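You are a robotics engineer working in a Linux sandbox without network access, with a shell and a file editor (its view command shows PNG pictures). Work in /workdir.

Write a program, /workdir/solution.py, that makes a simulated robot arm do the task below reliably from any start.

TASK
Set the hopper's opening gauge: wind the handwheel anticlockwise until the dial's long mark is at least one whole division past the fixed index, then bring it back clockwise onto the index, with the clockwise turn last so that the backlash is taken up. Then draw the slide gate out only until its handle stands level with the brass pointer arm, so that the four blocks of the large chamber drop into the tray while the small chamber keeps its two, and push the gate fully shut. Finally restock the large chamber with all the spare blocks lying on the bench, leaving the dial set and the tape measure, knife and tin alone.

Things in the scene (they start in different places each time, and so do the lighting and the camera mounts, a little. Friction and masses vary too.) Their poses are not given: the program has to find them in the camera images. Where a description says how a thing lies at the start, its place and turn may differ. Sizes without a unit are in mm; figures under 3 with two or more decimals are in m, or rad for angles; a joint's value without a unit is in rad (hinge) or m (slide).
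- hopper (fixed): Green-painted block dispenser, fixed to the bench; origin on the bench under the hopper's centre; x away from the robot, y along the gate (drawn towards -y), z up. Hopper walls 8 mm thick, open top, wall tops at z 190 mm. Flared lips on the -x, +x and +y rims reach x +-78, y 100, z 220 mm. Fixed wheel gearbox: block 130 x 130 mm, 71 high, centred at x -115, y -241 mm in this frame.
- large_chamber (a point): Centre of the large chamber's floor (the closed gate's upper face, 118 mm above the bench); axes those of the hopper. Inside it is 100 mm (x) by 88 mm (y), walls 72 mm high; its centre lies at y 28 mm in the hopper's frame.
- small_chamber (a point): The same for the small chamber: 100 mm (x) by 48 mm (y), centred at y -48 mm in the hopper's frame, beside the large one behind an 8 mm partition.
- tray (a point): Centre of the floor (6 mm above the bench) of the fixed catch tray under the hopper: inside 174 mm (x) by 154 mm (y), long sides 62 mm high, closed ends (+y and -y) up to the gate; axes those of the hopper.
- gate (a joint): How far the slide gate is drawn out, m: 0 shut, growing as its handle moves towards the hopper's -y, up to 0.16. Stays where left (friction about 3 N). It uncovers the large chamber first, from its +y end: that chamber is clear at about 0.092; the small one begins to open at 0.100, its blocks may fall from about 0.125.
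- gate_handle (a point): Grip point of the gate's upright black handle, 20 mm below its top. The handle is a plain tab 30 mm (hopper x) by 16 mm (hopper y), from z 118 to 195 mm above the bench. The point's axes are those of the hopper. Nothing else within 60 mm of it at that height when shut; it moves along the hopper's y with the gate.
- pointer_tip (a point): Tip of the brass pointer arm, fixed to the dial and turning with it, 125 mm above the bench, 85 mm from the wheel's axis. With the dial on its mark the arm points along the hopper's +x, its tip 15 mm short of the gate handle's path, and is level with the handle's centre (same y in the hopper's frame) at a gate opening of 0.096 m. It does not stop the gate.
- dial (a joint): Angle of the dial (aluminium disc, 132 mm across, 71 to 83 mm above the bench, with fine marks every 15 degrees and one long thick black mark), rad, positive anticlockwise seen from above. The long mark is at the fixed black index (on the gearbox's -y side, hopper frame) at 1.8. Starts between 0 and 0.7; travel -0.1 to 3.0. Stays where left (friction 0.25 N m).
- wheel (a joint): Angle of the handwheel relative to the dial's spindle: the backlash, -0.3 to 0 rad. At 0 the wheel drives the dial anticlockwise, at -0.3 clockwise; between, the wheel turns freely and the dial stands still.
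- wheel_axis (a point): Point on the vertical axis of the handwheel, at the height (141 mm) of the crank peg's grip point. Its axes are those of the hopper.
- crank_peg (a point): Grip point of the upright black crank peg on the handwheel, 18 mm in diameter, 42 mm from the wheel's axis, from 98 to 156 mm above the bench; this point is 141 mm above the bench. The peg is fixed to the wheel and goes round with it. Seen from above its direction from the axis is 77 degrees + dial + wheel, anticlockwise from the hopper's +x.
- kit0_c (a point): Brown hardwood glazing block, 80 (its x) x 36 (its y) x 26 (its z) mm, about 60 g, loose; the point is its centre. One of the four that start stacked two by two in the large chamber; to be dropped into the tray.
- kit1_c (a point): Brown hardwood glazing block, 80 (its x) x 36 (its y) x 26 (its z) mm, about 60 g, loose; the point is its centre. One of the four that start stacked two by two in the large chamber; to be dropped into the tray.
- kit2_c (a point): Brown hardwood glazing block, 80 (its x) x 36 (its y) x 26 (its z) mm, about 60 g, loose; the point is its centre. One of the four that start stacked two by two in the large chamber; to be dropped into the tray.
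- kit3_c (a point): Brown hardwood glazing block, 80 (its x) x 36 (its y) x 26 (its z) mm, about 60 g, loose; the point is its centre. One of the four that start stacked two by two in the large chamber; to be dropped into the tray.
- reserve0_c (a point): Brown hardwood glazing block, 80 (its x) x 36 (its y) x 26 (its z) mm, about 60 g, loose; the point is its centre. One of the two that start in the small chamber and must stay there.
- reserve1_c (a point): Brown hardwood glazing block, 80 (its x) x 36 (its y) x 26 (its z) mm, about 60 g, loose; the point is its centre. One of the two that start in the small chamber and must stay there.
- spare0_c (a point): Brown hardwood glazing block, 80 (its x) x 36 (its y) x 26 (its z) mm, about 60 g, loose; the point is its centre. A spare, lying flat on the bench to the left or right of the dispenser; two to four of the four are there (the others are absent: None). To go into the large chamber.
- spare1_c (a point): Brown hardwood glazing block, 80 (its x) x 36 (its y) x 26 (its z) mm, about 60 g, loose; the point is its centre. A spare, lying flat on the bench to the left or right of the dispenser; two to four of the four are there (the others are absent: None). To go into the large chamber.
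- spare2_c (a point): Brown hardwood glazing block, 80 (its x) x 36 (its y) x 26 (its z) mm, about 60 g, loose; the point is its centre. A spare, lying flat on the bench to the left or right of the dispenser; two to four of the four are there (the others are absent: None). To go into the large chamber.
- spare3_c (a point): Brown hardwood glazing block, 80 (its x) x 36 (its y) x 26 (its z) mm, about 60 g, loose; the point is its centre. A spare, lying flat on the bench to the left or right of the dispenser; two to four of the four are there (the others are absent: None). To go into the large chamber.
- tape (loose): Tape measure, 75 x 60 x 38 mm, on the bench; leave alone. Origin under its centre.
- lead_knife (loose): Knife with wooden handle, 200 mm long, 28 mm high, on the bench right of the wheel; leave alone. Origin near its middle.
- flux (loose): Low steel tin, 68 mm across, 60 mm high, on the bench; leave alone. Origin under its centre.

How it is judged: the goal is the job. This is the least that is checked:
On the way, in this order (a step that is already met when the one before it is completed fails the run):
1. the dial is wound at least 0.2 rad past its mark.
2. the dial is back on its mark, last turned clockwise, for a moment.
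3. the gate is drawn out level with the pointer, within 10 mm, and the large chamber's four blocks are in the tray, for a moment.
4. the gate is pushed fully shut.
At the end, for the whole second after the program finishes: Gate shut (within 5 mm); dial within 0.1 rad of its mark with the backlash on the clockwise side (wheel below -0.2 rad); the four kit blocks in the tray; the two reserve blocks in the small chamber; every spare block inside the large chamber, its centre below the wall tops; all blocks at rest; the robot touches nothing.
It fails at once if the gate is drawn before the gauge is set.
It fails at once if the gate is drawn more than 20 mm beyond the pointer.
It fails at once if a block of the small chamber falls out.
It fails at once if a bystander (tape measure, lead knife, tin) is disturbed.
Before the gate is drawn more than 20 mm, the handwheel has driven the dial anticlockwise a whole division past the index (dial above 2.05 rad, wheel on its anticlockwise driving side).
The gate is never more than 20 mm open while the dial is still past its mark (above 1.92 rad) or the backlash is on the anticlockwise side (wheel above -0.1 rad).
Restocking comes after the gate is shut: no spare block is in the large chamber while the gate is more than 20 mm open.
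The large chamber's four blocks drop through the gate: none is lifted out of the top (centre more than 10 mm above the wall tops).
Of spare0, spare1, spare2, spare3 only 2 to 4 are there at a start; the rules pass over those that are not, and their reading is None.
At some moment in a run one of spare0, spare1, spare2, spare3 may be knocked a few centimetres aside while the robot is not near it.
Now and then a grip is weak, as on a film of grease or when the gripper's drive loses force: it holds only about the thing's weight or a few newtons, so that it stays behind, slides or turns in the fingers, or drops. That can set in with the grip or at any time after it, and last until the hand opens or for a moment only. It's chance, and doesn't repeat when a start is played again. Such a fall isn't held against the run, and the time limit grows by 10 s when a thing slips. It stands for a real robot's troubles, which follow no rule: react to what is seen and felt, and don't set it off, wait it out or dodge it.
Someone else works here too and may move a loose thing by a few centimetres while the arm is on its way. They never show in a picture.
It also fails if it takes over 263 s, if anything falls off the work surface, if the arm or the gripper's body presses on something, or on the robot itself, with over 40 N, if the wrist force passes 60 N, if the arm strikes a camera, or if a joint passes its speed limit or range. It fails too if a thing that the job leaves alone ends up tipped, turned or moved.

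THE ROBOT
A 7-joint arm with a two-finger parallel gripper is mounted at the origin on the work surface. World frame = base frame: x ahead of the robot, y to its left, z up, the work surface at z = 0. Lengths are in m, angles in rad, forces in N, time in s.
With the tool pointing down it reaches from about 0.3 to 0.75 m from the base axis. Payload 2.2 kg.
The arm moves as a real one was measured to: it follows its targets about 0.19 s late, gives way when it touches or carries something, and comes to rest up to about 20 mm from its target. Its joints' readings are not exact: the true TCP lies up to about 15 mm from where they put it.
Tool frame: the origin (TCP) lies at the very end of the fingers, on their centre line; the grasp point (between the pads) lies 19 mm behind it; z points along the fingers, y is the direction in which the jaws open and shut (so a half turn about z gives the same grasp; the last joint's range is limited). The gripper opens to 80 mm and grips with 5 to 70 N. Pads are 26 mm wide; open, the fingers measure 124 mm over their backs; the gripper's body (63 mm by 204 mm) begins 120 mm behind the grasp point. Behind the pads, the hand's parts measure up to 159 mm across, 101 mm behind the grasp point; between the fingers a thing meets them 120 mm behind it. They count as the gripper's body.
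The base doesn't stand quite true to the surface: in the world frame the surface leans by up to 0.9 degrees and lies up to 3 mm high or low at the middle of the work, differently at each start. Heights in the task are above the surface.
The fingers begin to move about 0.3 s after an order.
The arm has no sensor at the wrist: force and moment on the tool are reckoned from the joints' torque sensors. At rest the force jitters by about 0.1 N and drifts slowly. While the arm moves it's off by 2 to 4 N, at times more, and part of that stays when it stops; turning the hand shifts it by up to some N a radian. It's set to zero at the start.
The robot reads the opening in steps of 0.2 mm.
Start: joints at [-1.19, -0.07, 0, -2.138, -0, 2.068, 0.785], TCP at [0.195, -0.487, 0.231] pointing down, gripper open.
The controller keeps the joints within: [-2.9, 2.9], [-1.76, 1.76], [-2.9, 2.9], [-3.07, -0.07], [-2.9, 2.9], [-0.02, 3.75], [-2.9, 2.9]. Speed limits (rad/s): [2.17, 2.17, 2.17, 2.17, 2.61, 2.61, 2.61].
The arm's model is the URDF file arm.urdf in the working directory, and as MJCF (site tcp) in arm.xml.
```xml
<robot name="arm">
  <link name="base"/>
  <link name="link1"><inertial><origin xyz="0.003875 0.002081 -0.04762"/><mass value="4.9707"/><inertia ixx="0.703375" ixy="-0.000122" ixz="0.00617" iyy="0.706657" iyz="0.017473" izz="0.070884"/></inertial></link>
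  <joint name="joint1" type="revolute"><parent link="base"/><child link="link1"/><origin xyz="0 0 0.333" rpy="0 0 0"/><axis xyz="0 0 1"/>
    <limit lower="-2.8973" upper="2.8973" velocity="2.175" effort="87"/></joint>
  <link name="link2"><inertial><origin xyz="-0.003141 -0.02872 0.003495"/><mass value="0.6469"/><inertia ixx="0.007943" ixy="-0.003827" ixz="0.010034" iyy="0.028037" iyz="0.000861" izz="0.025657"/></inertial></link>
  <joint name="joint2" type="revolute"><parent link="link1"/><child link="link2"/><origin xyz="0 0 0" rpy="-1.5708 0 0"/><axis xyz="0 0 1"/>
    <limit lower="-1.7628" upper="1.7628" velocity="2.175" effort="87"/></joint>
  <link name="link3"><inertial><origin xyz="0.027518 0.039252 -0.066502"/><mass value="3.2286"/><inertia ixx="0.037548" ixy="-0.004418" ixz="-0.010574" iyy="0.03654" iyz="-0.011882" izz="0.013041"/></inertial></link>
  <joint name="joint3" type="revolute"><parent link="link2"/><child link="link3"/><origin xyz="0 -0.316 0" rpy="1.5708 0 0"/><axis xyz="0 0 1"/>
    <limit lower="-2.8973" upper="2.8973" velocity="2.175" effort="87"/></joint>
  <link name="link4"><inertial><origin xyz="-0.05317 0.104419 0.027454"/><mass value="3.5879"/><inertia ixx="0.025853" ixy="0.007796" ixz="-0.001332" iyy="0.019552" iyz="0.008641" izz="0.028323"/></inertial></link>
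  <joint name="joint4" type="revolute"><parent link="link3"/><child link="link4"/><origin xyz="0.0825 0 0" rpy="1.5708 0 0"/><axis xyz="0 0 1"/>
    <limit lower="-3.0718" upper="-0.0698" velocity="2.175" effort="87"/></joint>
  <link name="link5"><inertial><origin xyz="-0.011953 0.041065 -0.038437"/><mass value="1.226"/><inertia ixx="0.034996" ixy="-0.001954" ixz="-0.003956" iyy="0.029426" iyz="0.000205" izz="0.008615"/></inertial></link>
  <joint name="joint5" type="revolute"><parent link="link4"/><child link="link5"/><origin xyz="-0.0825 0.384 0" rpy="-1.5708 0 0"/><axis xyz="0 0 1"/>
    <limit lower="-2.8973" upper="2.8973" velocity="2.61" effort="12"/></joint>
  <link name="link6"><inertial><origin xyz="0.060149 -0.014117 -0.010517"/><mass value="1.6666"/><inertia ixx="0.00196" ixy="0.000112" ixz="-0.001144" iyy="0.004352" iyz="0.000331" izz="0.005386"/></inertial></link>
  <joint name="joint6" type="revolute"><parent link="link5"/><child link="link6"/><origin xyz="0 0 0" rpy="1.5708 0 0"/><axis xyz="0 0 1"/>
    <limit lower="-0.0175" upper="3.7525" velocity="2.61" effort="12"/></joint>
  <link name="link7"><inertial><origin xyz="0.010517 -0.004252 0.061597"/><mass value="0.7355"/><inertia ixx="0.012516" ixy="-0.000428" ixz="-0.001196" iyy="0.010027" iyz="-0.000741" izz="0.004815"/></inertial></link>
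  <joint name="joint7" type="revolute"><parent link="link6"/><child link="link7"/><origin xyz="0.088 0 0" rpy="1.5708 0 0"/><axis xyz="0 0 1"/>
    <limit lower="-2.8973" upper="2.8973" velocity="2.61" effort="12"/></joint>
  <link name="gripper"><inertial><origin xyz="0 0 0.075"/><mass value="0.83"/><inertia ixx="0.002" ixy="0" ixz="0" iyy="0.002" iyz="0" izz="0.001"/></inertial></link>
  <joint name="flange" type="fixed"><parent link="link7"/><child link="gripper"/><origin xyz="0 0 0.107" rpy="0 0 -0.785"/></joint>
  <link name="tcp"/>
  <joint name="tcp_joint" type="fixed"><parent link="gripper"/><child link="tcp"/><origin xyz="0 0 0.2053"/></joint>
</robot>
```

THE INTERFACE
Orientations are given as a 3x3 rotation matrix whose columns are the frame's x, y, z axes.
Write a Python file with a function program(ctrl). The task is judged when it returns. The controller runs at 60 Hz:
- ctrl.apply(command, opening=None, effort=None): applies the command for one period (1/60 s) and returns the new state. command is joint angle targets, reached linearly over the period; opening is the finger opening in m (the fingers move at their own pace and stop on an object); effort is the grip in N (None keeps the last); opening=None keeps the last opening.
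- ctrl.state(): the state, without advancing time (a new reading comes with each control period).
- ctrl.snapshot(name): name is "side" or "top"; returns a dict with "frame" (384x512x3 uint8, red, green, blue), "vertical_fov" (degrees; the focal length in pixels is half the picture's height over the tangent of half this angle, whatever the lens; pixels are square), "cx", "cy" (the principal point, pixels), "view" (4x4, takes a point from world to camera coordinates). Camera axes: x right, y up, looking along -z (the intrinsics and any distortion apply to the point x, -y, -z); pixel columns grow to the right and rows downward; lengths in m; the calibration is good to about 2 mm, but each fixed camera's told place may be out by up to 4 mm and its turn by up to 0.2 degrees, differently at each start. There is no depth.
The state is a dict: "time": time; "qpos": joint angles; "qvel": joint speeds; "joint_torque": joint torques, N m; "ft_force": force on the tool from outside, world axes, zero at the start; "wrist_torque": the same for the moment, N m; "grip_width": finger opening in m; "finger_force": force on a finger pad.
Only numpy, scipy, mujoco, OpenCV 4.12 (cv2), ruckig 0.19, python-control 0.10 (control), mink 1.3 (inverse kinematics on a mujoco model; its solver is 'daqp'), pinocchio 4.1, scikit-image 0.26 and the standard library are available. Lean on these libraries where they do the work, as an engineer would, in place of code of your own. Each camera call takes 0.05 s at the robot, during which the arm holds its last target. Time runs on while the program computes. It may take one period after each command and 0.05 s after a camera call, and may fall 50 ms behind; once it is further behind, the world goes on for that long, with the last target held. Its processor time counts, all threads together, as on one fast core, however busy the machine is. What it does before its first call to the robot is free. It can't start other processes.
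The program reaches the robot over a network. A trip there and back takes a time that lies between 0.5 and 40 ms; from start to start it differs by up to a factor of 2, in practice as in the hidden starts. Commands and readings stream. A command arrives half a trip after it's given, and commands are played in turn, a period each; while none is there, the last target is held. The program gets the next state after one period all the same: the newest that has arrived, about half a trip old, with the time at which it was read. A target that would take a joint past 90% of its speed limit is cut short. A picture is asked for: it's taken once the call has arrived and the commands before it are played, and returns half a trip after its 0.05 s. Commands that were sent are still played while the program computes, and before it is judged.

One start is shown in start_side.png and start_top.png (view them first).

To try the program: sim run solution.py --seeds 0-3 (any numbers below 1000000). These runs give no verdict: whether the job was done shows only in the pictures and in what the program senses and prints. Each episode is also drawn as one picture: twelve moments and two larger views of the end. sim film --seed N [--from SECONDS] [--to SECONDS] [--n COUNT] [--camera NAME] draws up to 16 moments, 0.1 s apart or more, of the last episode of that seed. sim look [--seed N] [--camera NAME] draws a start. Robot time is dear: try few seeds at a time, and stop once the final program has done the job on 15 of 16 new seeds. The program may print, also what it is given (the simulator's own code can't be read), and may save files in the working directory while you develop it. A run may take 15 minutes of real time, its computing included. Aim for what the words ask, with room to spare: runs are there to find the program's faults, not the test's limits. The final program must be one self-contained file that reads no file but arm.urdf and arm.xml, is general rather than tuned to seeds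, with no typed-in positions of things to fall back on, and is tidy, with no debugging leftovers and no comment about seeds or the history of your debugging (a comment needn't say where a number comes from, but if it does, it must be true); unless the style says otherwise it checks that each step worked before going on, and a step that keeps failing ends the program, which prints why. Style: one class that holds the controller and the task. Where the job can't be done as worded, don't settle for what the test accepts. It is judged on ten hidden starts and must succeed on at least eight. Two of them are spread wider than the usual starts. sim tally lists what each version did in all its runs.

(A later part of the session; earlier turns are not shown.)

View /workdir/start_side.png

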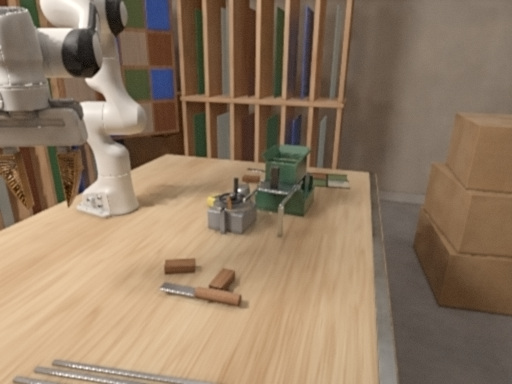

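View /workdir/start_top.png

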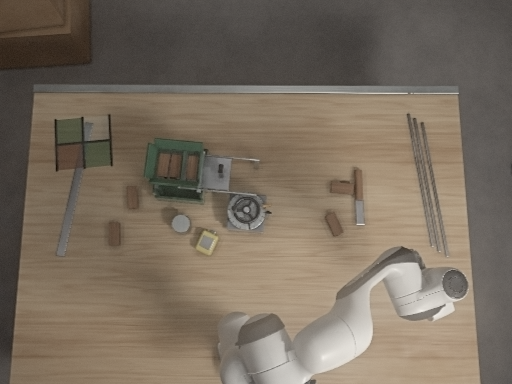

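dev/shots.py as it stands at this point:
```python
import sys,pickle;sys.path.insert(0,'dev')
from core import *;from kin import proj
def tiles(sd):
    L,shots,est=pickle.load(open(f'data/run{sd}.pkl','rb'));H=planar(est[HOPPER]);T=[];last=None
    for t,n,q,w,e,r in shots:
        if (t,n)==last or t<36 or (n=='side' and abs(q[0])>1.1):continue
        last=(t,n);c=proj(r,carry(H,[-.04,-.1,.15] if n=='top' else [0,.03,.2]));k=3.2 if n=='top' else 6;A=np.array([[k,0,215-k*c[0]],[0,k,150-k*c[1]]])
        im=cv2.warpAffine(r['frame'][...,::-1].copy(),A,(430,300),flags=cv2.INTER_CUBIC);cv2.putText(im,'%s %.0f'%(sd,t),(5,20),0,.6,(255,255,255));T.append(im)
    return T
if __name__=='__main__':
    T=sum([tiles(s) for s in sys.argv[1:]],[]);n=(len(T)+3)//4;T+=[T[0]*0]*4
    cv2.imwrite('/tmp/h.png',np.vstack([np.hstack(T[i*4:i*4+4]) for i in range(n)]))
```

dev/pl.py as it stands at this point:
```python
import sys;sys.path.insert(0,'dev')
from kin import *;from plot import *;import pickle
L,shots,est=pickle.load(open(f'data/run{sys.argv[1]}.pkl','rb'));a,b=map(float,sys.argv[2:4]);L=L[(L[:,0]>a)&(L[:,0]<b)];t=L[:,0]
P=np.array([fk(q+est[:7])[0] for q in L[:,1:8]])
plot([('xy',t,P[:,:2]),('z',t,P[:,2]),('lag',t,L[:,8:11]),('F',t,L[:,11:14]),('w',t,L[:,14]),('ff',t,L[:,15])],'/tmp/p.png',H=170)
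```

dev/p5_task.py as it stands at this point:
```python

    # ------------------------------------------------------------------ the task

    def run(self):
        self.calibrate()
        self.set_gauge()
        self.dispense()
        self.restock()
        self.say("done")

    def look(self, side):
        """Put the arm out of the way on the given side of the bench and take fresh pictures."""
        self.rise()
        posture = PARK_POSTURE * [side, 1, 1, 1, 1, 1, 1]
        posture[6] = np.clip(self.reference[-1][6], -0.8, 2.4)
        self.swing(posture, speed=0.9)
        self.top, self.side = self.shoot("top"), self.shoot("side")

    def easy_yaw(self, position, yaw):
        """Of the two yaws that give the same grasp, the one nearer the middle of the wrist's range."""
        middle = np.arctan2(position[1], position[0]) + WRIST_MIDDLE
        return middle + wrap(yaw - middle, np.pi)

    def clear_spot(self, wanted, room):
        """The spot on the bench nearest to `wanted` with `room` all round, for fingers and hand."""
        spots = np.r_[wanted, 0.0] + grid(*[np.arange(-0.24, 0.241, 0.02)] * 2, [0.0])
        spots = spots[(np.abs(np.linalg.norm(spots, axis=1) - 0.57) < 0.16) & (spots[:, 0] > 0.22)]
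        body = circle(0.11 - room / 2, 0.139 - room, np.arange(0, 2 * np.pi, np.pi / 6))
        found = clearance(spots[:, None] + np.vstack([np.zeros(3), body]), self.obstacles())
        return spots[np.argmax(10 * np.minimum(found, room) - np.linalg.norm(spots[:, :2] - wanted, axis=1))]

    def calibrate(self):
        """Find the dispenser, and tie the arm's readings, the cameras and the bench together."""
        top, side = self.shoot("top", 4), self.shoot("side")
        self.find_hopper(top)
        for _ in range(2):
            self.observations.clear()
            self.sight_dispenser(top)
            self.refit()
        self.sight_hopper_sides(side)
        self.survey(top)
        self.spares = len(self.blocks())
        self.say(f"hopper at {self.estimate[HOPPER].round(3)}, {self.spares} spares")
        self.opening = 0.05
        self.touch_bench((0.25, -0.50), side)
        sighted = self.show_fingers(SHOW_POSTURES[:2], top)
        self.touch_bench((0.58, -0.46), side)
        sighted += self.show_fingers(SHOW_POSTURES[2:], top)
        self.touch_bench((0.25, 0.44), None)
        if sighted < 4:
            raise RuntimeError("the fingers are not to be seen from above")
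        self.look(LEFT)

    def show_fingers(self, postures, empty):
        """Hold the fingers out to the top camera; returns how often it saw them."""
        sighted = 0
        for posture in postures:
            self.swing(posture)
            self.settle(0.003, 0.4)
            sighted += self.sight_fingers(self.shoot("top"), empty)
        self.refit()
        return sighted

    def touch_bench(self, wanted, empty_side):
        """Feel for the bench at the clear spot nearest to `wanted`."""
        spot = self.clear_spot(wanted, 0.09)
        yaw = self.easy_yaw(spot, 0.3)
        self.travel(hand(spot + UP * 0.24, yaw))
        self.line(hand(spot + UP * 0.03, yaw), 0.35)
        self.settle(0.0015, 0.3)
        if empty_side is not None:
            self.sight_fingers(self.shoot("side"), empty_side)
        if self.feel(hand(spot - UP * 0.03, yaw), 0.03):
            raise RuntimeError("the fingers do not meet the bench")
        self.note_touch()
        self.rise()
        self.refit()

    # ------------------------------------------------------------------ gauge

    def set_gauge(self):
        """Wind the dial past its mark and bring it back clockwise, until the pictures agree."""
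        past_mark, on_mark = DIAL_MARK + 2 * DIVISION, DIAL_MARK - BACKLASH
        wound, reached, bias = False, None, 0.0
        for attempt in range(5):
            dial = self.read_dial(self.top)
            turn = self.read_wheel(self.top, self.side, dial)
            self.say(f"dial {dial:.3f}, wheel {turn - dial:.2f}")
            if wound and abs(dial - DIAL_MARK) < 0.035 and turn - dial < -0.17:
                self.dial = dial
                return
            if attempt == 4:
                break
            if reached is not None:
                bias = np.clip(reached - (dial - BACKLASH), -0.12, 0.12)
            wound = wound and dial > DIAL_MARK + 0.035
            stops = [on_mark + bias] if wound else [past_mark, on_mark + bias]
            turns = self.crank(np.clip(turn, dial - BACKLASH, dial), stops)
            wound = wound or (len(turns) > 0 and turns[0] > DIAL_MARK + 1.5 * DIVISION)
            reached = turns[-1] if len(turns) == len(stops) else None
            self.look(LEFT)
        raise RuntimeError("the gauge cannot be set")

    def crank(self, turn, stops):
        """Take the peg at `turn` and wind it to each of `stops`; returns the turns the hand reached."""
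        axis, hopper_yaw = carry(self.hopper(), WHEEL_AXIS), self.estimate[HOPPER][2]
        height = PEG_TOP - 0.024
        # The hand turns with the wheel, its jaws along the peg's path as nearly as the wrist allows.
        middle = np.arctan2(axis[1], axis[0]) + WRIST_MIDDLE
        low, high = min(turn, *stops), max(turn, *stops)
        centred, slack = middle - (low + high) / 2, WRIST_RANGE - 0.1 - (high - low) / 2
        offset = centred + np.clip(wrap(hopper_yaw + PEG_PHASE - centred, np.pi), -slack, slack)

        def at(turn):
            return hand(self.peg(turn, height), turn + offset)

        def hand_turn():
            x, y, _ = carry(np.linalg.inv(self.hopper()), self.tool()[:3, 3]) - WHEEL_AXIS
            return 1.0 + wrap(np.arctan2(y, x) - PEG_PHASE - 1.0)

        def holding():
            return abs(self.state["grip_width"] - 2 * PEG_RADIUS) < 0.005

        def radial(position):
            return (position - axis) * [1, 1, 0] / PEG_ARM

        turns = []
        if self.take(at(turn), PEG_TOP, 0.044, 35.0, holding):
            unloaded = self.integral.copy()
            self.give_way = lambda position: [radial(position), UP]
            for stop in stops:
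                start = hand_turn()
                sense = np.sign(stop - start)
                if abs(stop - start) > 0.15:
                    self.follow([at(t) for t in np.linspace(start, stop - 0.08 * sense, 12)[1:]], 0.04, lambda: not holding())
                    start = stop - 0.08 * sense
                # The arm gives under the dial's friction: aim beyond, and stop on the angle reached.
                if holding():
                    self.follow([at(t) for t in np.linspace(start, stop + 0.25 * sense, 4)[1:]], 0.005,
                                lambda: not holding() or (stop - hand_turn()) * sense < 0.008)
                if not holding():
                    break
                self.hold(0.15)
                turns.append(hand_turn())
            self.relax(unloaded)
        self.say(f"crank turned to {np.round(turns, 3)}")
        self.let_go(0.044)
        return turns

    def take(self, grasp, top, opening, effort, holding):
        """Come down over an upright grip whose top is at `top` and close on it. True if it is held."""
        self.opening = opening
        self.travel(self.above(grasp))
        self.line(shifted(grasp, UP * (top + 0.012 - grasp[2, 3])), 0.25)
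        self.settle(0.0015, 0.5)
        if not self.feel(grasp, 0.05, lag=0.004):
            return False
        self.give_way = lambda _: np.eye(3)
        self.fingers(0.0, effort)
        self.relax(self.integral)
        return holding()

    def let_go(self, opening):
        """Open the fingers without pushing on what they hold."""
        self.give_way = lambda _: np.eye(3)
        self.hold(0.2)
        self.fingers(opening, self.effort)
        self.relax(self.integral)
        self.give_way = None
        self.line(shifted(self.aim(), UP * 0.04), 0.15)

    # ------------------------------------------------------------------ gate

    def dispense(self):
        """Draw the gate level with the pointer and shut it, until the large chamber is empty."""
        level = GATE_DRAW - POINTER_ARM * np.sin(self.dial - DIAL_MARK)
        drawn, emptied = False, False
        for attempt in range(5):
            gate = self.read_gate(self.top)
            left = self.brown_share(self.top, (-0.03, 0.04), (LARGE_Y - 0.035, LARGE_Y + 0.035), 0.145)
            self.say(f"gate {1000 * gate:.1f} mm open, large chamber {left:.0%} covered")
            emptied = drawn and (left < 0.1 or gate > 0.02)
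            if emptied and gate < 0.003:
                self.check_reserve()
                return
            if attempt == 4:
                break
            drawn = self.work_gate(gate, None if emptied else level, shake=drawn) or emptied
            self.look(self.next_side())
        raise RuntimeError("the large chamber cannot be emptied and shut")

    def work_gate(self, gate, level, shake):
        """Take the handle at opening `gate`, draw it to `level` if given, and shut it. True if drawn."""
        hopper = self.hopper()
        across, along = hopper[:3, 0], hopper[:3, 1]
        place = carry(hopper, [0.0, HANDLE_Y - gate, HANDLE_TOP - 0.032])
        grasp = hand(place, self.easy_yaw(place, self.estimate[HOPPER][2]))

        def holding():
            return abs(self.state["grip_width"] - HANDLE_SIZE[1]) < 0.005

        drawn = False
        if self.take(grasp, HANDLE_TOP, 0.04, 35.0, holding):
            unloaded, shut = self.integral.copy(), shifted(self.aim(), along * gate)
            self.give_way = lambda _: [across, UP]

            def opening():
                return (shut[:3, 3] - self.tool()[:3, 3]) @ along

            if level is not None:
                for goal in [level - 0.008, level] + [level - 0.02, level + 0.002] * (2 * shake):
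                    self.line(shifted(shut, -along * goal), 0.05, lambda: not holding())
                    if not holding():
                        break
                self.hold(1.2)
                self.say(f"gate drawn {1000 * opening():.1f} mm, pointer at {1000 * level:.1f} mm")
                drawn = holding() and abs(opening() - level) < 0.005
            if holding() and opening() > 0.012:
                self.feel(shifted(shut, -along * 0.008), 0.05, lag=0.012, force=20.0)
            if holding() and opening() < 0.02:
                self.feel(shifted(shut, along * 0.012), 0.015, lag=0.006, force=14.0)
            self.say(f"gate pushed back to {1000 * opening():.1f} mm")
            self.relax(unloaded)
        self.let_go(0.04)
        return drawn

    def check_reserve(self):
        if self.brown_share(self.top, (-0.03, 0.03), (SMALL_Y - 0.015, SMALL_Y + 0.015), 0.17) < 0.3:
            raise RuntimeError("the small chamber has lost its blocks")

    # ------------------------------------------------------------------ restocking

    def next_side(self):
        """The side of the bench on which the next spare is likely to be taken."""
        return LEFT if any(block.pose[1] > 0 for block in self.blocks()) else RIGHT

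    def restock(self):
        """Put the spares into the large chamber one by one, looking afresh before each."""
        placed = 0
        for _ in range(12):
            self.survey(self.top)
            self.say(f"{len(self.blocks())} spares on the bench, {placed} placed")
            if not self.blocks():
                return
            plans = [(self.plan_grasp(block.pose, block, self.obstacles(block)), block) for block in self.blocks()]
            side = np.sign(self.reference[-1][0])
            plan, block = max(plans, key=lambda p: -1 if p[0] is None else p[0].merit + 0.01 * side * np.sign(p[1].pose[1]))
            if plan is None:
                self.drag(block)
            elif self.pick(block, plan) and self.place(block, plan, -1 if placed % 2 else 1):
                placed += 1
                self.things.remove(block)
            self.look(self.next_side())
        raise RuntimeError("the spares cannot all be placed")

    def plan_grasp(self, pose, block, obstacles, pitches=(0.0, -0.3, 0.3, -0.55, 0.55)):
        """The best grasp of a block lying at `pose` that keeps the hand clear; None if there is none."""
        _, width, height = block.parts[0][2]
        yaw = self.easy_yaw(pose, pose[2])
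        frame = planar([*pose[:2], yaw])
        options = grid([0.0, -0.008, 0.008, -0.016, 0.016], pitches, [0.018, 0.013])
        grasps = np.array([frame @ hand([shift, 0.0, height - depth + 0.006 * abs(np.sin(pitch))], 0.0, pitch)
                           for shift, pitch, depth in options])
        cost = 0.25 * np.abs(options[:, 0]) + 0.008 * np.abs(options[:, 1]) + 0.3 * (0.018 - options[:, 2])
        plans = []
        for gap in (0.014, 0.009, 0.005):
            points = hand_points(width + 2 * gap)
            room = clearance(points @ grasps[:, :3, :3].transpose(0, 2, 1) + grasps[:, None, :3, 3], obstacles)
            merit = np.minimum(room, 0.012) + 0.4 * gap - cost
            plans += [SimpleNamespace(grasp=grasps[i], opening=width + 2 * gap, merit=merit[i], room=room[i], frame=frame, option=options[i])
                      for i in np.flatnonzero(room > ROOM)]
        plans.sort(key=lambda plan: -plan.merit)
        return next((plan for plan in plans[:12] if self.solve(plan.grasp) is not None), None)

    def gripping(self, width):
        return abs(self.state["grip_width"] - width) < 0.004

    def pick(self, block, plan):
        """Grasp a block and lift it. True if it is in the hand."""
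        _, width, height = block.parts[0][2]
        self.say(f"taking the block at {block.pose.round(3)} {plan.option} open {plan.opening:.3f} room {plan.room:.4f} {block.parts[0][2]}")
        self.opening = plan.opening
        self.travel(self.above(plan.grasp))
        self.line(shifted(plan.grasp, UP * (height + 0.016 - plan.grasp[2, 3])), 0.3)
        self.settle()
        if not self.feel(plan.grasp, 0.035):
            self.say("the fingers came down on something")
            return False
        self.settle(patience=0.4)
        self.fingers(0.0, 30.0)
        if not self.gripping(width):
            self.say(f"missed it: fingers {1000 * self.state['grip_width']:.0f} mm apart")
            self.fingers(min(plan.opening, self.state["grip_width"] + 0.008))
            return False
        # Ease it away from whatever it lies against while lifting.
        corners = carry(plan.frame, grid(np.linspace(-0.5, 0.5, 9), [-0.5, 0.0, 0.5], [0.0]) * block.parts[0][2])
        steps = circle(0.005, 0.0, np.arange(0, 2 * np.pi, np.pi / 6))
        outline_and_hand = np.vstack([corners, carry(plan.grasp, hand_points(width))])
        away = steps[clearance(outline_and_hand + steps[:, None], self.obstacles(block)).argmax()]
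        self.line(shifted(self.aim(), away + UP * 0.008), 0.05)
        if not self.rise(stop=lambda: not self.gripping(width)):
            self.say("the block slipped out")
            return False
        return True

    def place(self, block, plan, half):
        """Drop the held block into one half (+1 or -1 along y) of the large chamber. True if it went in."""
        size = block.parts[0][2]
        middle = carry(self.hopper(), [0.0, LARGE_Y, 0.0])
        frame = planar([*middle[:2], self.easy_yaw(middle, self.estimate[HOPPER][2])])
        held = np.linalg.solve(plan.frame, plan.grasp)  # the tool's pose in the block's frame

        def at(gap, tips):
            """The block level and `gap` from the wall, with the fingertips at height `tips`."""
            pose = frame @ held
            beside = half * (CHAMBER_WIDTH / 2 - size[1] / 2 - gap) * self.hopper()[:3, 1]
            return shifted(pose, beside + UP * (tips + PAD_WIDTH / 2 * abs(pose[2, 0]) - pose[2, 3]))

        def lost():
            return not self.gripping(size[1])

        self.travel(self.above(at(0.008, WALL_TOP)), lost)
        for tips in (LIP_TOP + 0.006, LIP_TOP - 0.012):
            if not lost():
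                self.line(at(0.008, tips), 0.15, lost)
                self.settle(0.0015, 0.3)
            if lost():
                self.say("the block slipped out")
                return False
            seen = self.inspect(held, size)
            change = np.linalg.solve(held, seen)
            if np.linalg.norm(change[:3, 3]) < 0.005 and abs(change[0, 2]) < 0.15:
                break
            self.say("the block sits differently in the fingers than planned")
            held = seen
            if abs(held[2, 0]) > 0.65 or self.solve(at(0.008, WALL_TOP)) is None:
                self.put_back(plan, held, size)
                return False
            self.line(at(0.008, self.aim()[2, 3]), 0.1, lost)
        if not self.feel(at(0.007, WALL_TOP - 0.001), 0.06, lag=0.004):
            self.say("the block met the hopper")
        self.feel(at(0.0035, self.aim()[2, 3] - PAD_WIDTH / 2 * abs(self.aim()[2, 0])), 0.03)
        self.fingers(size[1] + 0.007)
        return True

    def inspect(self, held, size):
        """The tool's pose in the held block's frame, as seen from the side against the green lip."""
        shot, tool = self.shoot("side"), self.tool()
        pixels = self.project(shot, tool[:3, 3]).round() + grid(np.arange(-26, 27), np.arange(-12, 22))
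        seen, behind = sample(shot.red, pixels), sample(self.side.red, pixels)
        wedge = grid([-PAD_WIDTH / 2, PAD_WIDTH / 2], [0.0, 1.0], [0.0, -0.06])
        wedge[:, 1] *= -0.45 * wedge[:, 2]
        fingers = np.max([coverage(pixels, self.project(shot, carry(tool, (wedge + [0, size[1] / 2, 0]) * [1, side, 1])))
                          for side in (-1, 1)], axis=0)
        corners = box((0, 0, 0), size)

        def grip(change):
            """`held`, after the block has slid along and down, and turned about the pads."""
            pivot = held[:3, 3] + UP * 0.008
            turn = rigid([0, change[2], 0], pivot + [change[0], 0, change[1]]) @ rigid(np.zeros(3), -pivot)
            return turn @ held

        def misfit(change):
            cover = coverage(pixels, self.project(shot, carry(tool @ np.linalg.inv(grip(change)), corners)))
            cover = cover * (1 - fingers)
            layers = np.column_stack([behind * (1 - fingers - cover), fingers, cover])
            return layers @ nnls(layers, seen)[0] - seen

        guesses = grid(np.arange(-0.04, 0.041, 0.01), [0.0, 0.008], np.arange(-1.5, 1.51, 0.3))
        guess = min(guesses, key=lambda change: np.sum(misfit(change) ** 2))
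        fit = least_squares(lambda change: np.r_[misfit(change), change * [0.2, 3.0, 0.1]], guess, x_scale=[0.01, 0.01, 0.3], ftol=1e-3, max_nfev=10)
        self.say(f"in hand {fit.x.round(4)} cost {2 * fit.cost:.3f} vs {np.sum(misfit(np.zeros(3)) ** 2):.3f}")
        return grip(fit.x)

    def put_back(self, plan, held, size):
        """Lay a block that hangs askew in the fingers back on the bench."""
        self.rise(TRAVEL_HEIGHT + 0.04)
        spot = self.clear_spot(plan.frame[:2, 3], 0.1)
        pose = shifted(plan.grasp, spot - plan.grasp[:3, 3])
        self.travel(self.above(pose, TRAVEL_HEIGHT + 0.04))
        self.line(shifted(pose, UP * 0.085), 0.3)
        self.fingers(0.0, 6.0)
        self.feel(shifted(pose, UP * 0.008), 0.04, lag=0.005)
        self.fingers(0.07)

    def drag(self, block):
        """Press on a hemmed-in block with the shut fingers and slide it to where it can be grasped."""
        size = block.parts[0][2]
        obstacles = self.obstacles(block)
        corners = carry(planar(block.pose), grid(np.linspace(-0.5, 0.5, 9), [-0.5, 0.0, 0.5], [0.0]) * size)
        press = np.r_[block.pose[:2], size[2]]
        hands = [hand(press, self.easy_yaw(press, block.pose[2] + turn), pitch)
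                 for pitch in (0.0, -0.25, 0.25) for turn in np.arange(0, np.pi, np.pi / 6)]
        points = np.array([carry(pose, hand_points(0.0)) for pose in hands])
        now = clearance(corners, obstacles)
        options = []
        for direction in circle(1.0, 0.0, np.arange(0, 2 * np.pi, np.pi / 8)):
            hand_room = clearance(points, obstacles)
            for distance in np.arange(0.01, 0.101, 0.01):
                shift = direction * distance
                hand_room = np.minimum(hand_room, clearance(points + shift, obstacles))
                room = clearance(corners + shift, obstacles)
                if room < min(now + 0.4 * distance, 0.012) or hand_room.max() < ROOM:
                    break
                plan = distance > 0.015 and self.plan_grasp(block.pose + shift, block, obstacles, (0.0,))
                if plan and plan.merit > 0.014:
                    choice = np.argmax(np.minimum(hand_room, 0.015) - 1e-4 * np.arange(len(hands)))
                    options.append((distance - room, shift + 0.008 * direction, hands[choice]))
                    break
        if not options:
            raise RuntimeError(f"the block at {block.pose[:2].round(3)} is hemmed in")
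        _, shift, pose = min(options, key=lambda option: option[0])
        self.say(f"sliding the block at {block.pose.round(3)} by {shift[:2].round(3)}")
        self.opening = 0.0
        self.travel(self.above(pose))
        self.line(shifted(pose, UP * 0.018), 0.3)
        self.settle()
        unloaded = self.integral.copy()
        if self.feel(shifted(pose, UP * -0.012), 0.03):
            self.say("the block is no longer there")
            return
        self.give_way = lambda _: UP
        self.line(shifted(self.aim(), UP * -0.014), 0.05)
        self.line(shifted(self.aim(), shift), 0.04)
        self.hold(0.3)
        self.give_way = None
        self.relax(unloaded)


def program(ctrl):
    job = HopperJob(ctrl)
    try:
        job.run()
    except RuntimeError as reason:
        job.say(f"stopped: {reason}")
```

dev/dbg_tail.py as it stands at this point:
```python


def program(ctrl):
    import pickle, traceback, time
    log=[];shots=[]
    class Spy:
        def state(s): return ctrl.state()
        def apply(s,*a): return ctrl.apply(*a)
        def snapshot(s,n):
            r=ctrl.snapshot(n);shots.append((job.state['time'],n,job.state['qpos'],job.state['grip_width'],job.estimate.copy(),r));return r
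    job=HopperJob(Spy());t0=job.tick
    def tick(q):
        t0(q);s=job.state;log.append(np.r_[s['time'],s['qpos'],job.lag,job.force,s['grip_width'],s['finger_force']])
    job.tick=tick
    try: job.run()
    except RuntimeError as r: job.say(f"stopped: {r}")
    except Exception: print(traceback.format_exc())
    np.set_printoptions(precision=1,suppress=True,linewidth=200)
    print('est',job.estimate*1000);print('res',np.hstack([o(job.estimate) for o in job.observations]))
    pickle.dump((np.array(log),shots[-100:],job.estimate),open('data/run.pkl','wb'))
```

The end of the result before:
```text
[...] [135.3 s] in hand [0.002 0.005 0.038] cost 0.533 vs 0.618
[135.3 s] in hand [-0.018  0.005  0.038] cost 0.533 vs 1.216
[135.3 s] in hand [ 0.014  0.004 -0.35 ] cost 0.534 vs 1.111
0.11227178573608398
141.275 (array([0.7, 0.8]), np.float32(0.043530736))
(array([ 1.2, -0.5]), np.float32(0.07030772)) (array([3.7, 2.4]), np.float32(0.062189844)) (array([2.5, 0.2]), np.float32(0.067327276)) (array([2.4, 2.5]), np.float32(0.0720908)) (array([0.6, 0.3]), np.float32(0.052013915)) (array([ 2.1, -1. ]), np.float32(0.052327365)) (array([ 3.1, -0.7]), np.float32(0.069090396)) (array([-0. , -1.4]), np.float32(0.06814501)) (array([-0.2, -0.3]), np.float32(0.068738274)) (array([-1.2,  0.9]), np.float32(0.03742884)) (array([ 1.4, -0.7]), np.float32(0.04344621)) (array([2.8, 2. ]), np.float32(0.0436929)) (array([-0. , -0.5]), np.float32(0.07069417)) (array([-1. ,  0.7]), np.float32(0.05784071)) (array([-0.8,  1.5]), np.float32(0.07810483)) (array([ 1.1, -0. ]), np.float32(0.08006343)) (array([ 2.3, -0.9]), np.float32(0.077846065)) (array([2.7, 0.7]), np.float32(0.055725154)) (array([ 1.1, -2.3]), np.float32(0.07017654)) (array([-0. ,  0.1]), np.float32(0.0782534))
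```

```bash
cd /workdir; python - <<'E'
s=open('dev/p5_task.py').read()
a=s.index("        fit = least_squares(lambda change");b=s.index("    def put_back")
s=s[:a]+'''        fit = least_squares(lambda step: np.r_[misfit(guess + step), (guess + step) * [0.2, 3.0, 0.1]],
                            np.zeros(3), x_scale=[0.01, 0.01, 0.3], ftol=1e-3, max_nfev=10)
        self.say(f"in hand {(guess + fit.x).round(4)} cost {2 * fit.cost:.3f} vs {np.sum(misfit(np.zeros(3)) ** 2):.3f}")
        return grip(guess + fit.x)

'''+s[b:]
open('dev/p5_task.py','w').write(s)
E
cat > dev/go.sh <<'E'
#!/bin/bash
# run the instrumented build on each seed given
cd /workdir; cat dev/p[1-5]_*.py > solution.py; cp solution.py dev/core.py
for s in "$@"; do ( cat solution.py; sed "s#data/run.pkl#data/run$s.pkl#" dev/dbg_tail.py ) > dev/dbg$s.py; ( sim run dev/dbg$s.py --seeds $s > /tmp/out$s.txt 2>&1; rm dev/dbg$s.py ) & done; wait
for s in "$@"; do cat /tmp/out$s.txt; done
E
time dev/go.sh 7 1 29; python dev/shots.py 7 1 29
```

View /tmp/h.png

```text
seed 7: ran (73.65 s, 0.6 s of it while the program computed)
  peaks (forces smoothed over 0.04 s; joint_speed as a share of its limit): {'wrist_N': 11.18, 'joint_speed': 0.62}; upsets: ['spare2 knocked at 29.2 s']
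  printed:
    [  0.0 s] hopper at [ 0.575  0.199 -0.053], 2 spares
    [ 37.4 s] dial 0.419, wheel -0.10
    [ 50.0 s] crank turned to [2.322 1.503]
    [ 54.8 s] dial 1.825, wheel -0.28
    [ 54.8 s] gate 0.5 mm open, large chamber 68% covered
    [ 64.1 s] gate drawn 94.1 mm, pointer at 93.8 mm
    [ 67.7 s] gate pushed back to -1.3 mm
    [ 72.1 s] gate 0.5 mm open, large chamber 0% covered
    [ 72.1 s] stopped: the small chamber has lost its blocks
    est [ -0.6   4.8   7.8  -7.4  24.2  -3.1  -0.   11.8  -6.9  -0.5 573.7 201.2 -51.9   0.4   0.2   1.    0.9   0.4  -2.3   1.1  -0.   -1.2  -0.7   2.2   0.8]
    res [-0.3  0.2 -0.4  0.5 -0.2  1.5  0.4  1.2 -0.3 -1.  -0.7 -0.1  0.5  0.6 -0.2  0.6  1.4  0.3 -0.4 -0.1 -0.1  0.1  0.4  1.4 -3.3 -0.9 -0.5 -0.7  0.7 -0.1  0.1]
seed 7 drawn, picture: /workdir/pics/film_49_7.png
1 run
seed 1: ran (99.42 s, 1.18 s of it while the program computed)
  peaks (forces smoothed over 0.04 s; joint_speed as a share of its limit): {'wrist_N': 10.63, 'joint_speed': 0.67}; upsets: ['spare2 knocked at 38.7 s']
  printed:
    [  0.0 s] hopper at [0.625 0.267 0.194], 4 spares
    [ 36.9 s] dial 0.315, wheel -0.19
    [ 49.9 s] crank turned to [2.323 1.506]
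    [ 54.6 s] dial 1.817, wheel -0.29
    [ 54.6 s] gate 1.0 mm open, large chamber 92% covered
    [ 64.3 s] gate drawn 94.7 mm, pointer at 94.5 mm
    [ 67.7 s] gate pushed back to 0.2 mm
    [ 72.2 s] gate 1.0 mm open, large chamber 0% covered
    [ 72.2 s] 4 spares on the bench, 0 placed
    [ 72.2 s] taking the block at [0.503 0.494 2.517] [0.    0.    0.018] open 0.064 room 0.0661 [0.08  0.036 0.026]
    [ 80.1 s] the block slipped out
    [ 83.0 s] 4 spares on the bench, 0 placed
    [ 83.0 s] taking the block at [0.505 0.5   2.536] [0.    0.    0.018] open 0.064 room 0.0724 [0.08  0.036 0.026]
    [ 95.6 s] in hand [-0.0002 -0.001   0.0191] cost 0.423 vs 0.432
    Traceback (most recent call last):
      File "/workdir/dev/dbg1.py", line 1235, in program
        try: job.run()
             ~~~~~~~^^
      File "/workdir/dev/dbg1.py", line 792, in run
        self.restock()
        ~~~~~~~~~~~~^^
      File "/workdir/dev/dbg1.py", line 1036, in restock
        self.things.remove(block)
        ~~~~~~~~~~~~~~~~~~^^^^^^^
    ValueError: The truth value of an array with more than one element is ambiguous. Use a.any() or a.all()
    
    est [  2.5   5.4   3.7  -3.2  22.6 -12.2   0.   -1.2  11.4  -0.9 629.5 259.9 192.4  -2.4   2.7   1.   -2.   -1.9  -2.4  -0.4  -1.3  -1.6   0.8   0.2   1.9]
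    res [ 0.6  0.7 -0.5  1.3 -0.3  0.6  1.6 -0.3 -0.8  2.8 -1.7 -0.7  0.6  0.6  0.2  0.2  0.8  0.1 -0.7 -0.2 -0.4 -0.2  0.8  1.7 -1.1 -0.6 -0.4 -0.8  0.6  0.2  0.1]
seed 1 drawn, picture: /workdir/pics/film_47_1.png
1 run
seed 29: ran (102.8 s, 1.09 s of it while the program computed)
  peaks (forces smoothed over 0.04 s; joint_speed as a share of its limit): {'wrist_N': 11.33, 'joint_speed': 0.62}; upsets: ['spare1 knocked at 22.1 s']
  printed:
    [  0.0 s] hopper at [ 0.535  0.048 -0.031], 4 spares
    [ 37.5 s] dial 0.220, wheel -0.20
    [ 50.7 s] crank turned to [2.326 1.502]
    [ 55.8 s] dial 1.848, wheel -0.34
    [ 62.6 s] crank turned to [1.449]
    [ 67.7 s] dial 1.786, wheel -0.35
    [ 67.7 s] gate 0.5 mm open, large chamber 91% covered
    [ 77.8 s] gate drawn 98.4 mm, pointer at 97.2 mm
    [ 81.3 s] gate pushed back to -0.7 mm
    [ 86.1 s] gate 0.5 mm open, large chamber 0% covered
    [ 86.1 s] 4 spares on the bench, 0 placed
    [ 86.1 s] taking the block at [0.394 0.464 2.138] [0.    0.    0.018] open 0.064 room 0.1145 [0.08  0.036 0.026]
    [ 97.7 s] in hand [-0.0041  0.0051 -0.0217] cost 0.888 vs 1.070
    [ 97.7 s] the block sits differently in the fingers than planned
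    [ 99.2 s] in hand [-0.0008 -0.0004  0.0545] cost 0.919 vs 0.939
    Traceback (most recent call last):
      File "/workdir/dev/dbg29.py", line 1235, in program
        try: job.run()
             ~~~~~~~^^
      File "/workdir/dev/dbg29.py", line 792, in run
        self.restock()
        ~~~~~~~~~~~~^^
      File "/workdir/dev/dbg29.py", line 1036, in restock
        self.things.remove(block)
        ~~~~~~~~~~~~~~~~~~^^^^^^^
    ValueError: The truth value of an array with more than one element is ambiguous. Use a.any() or a.all()
    
    est [  2.9   1.7   4.1 -10.   22.5  -6.7   0.  -15.9  -1.3  -0.4 537.4  44.5 -39.1  -0.4   0.4   1.6  -0.4   0.   -1.7   0.6  -0.3  -1.6  -0.7   1.9   1.5]
    res [ 0.3 -0.1 -1.6  2.9  1.9  0.4 -0.3  0.1 -0.5 -0.4 -2.3 -0.7  0.7  0.6 -0.   0.3  1.1  0.  -0.8  0.2 -0.   0.1  0.3  1.5 -0.5 -0.3 -0.1 -1.2  0.1  0.4 -0.1]
seed 29 drawn, picture: /workdir/pics/film_48_29.png
1 run

real	1m38.973s
user	0m0.130s
sys	0m0.044s
```

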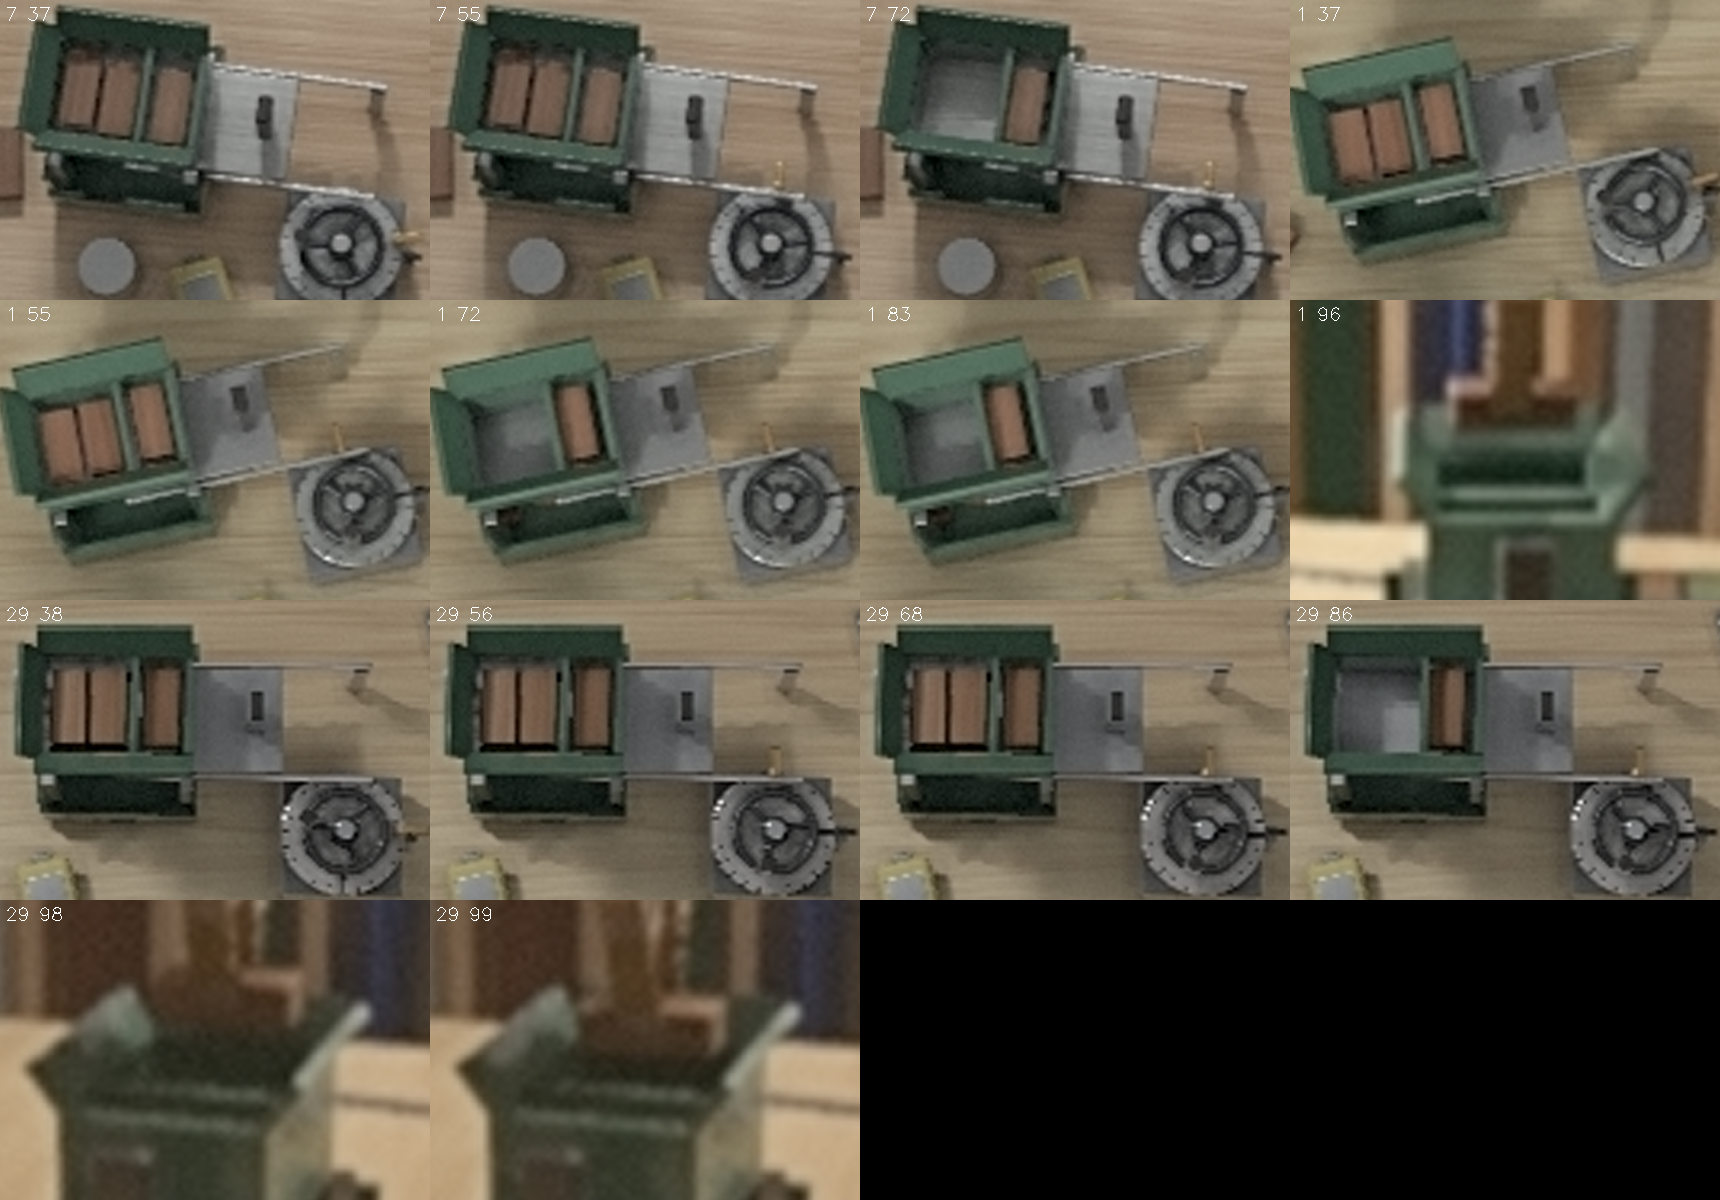

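```bash
cd /workdir; wc -l dev/p[1-5]*; python dev/pl.py 1 74 99; sim film --seed 1 --from 78 --to 81 --n 4 --camera side
```

View /tmp/p.png

```text
  214 dev/p1_head.py
  257 dev/p2_motion.py
  134 dev/p3_calib.py
  179 dev/p4_see.py
  436 dev/p5_task.py
 1220 total
picture: /workdir/pics/part_1_1.png
```

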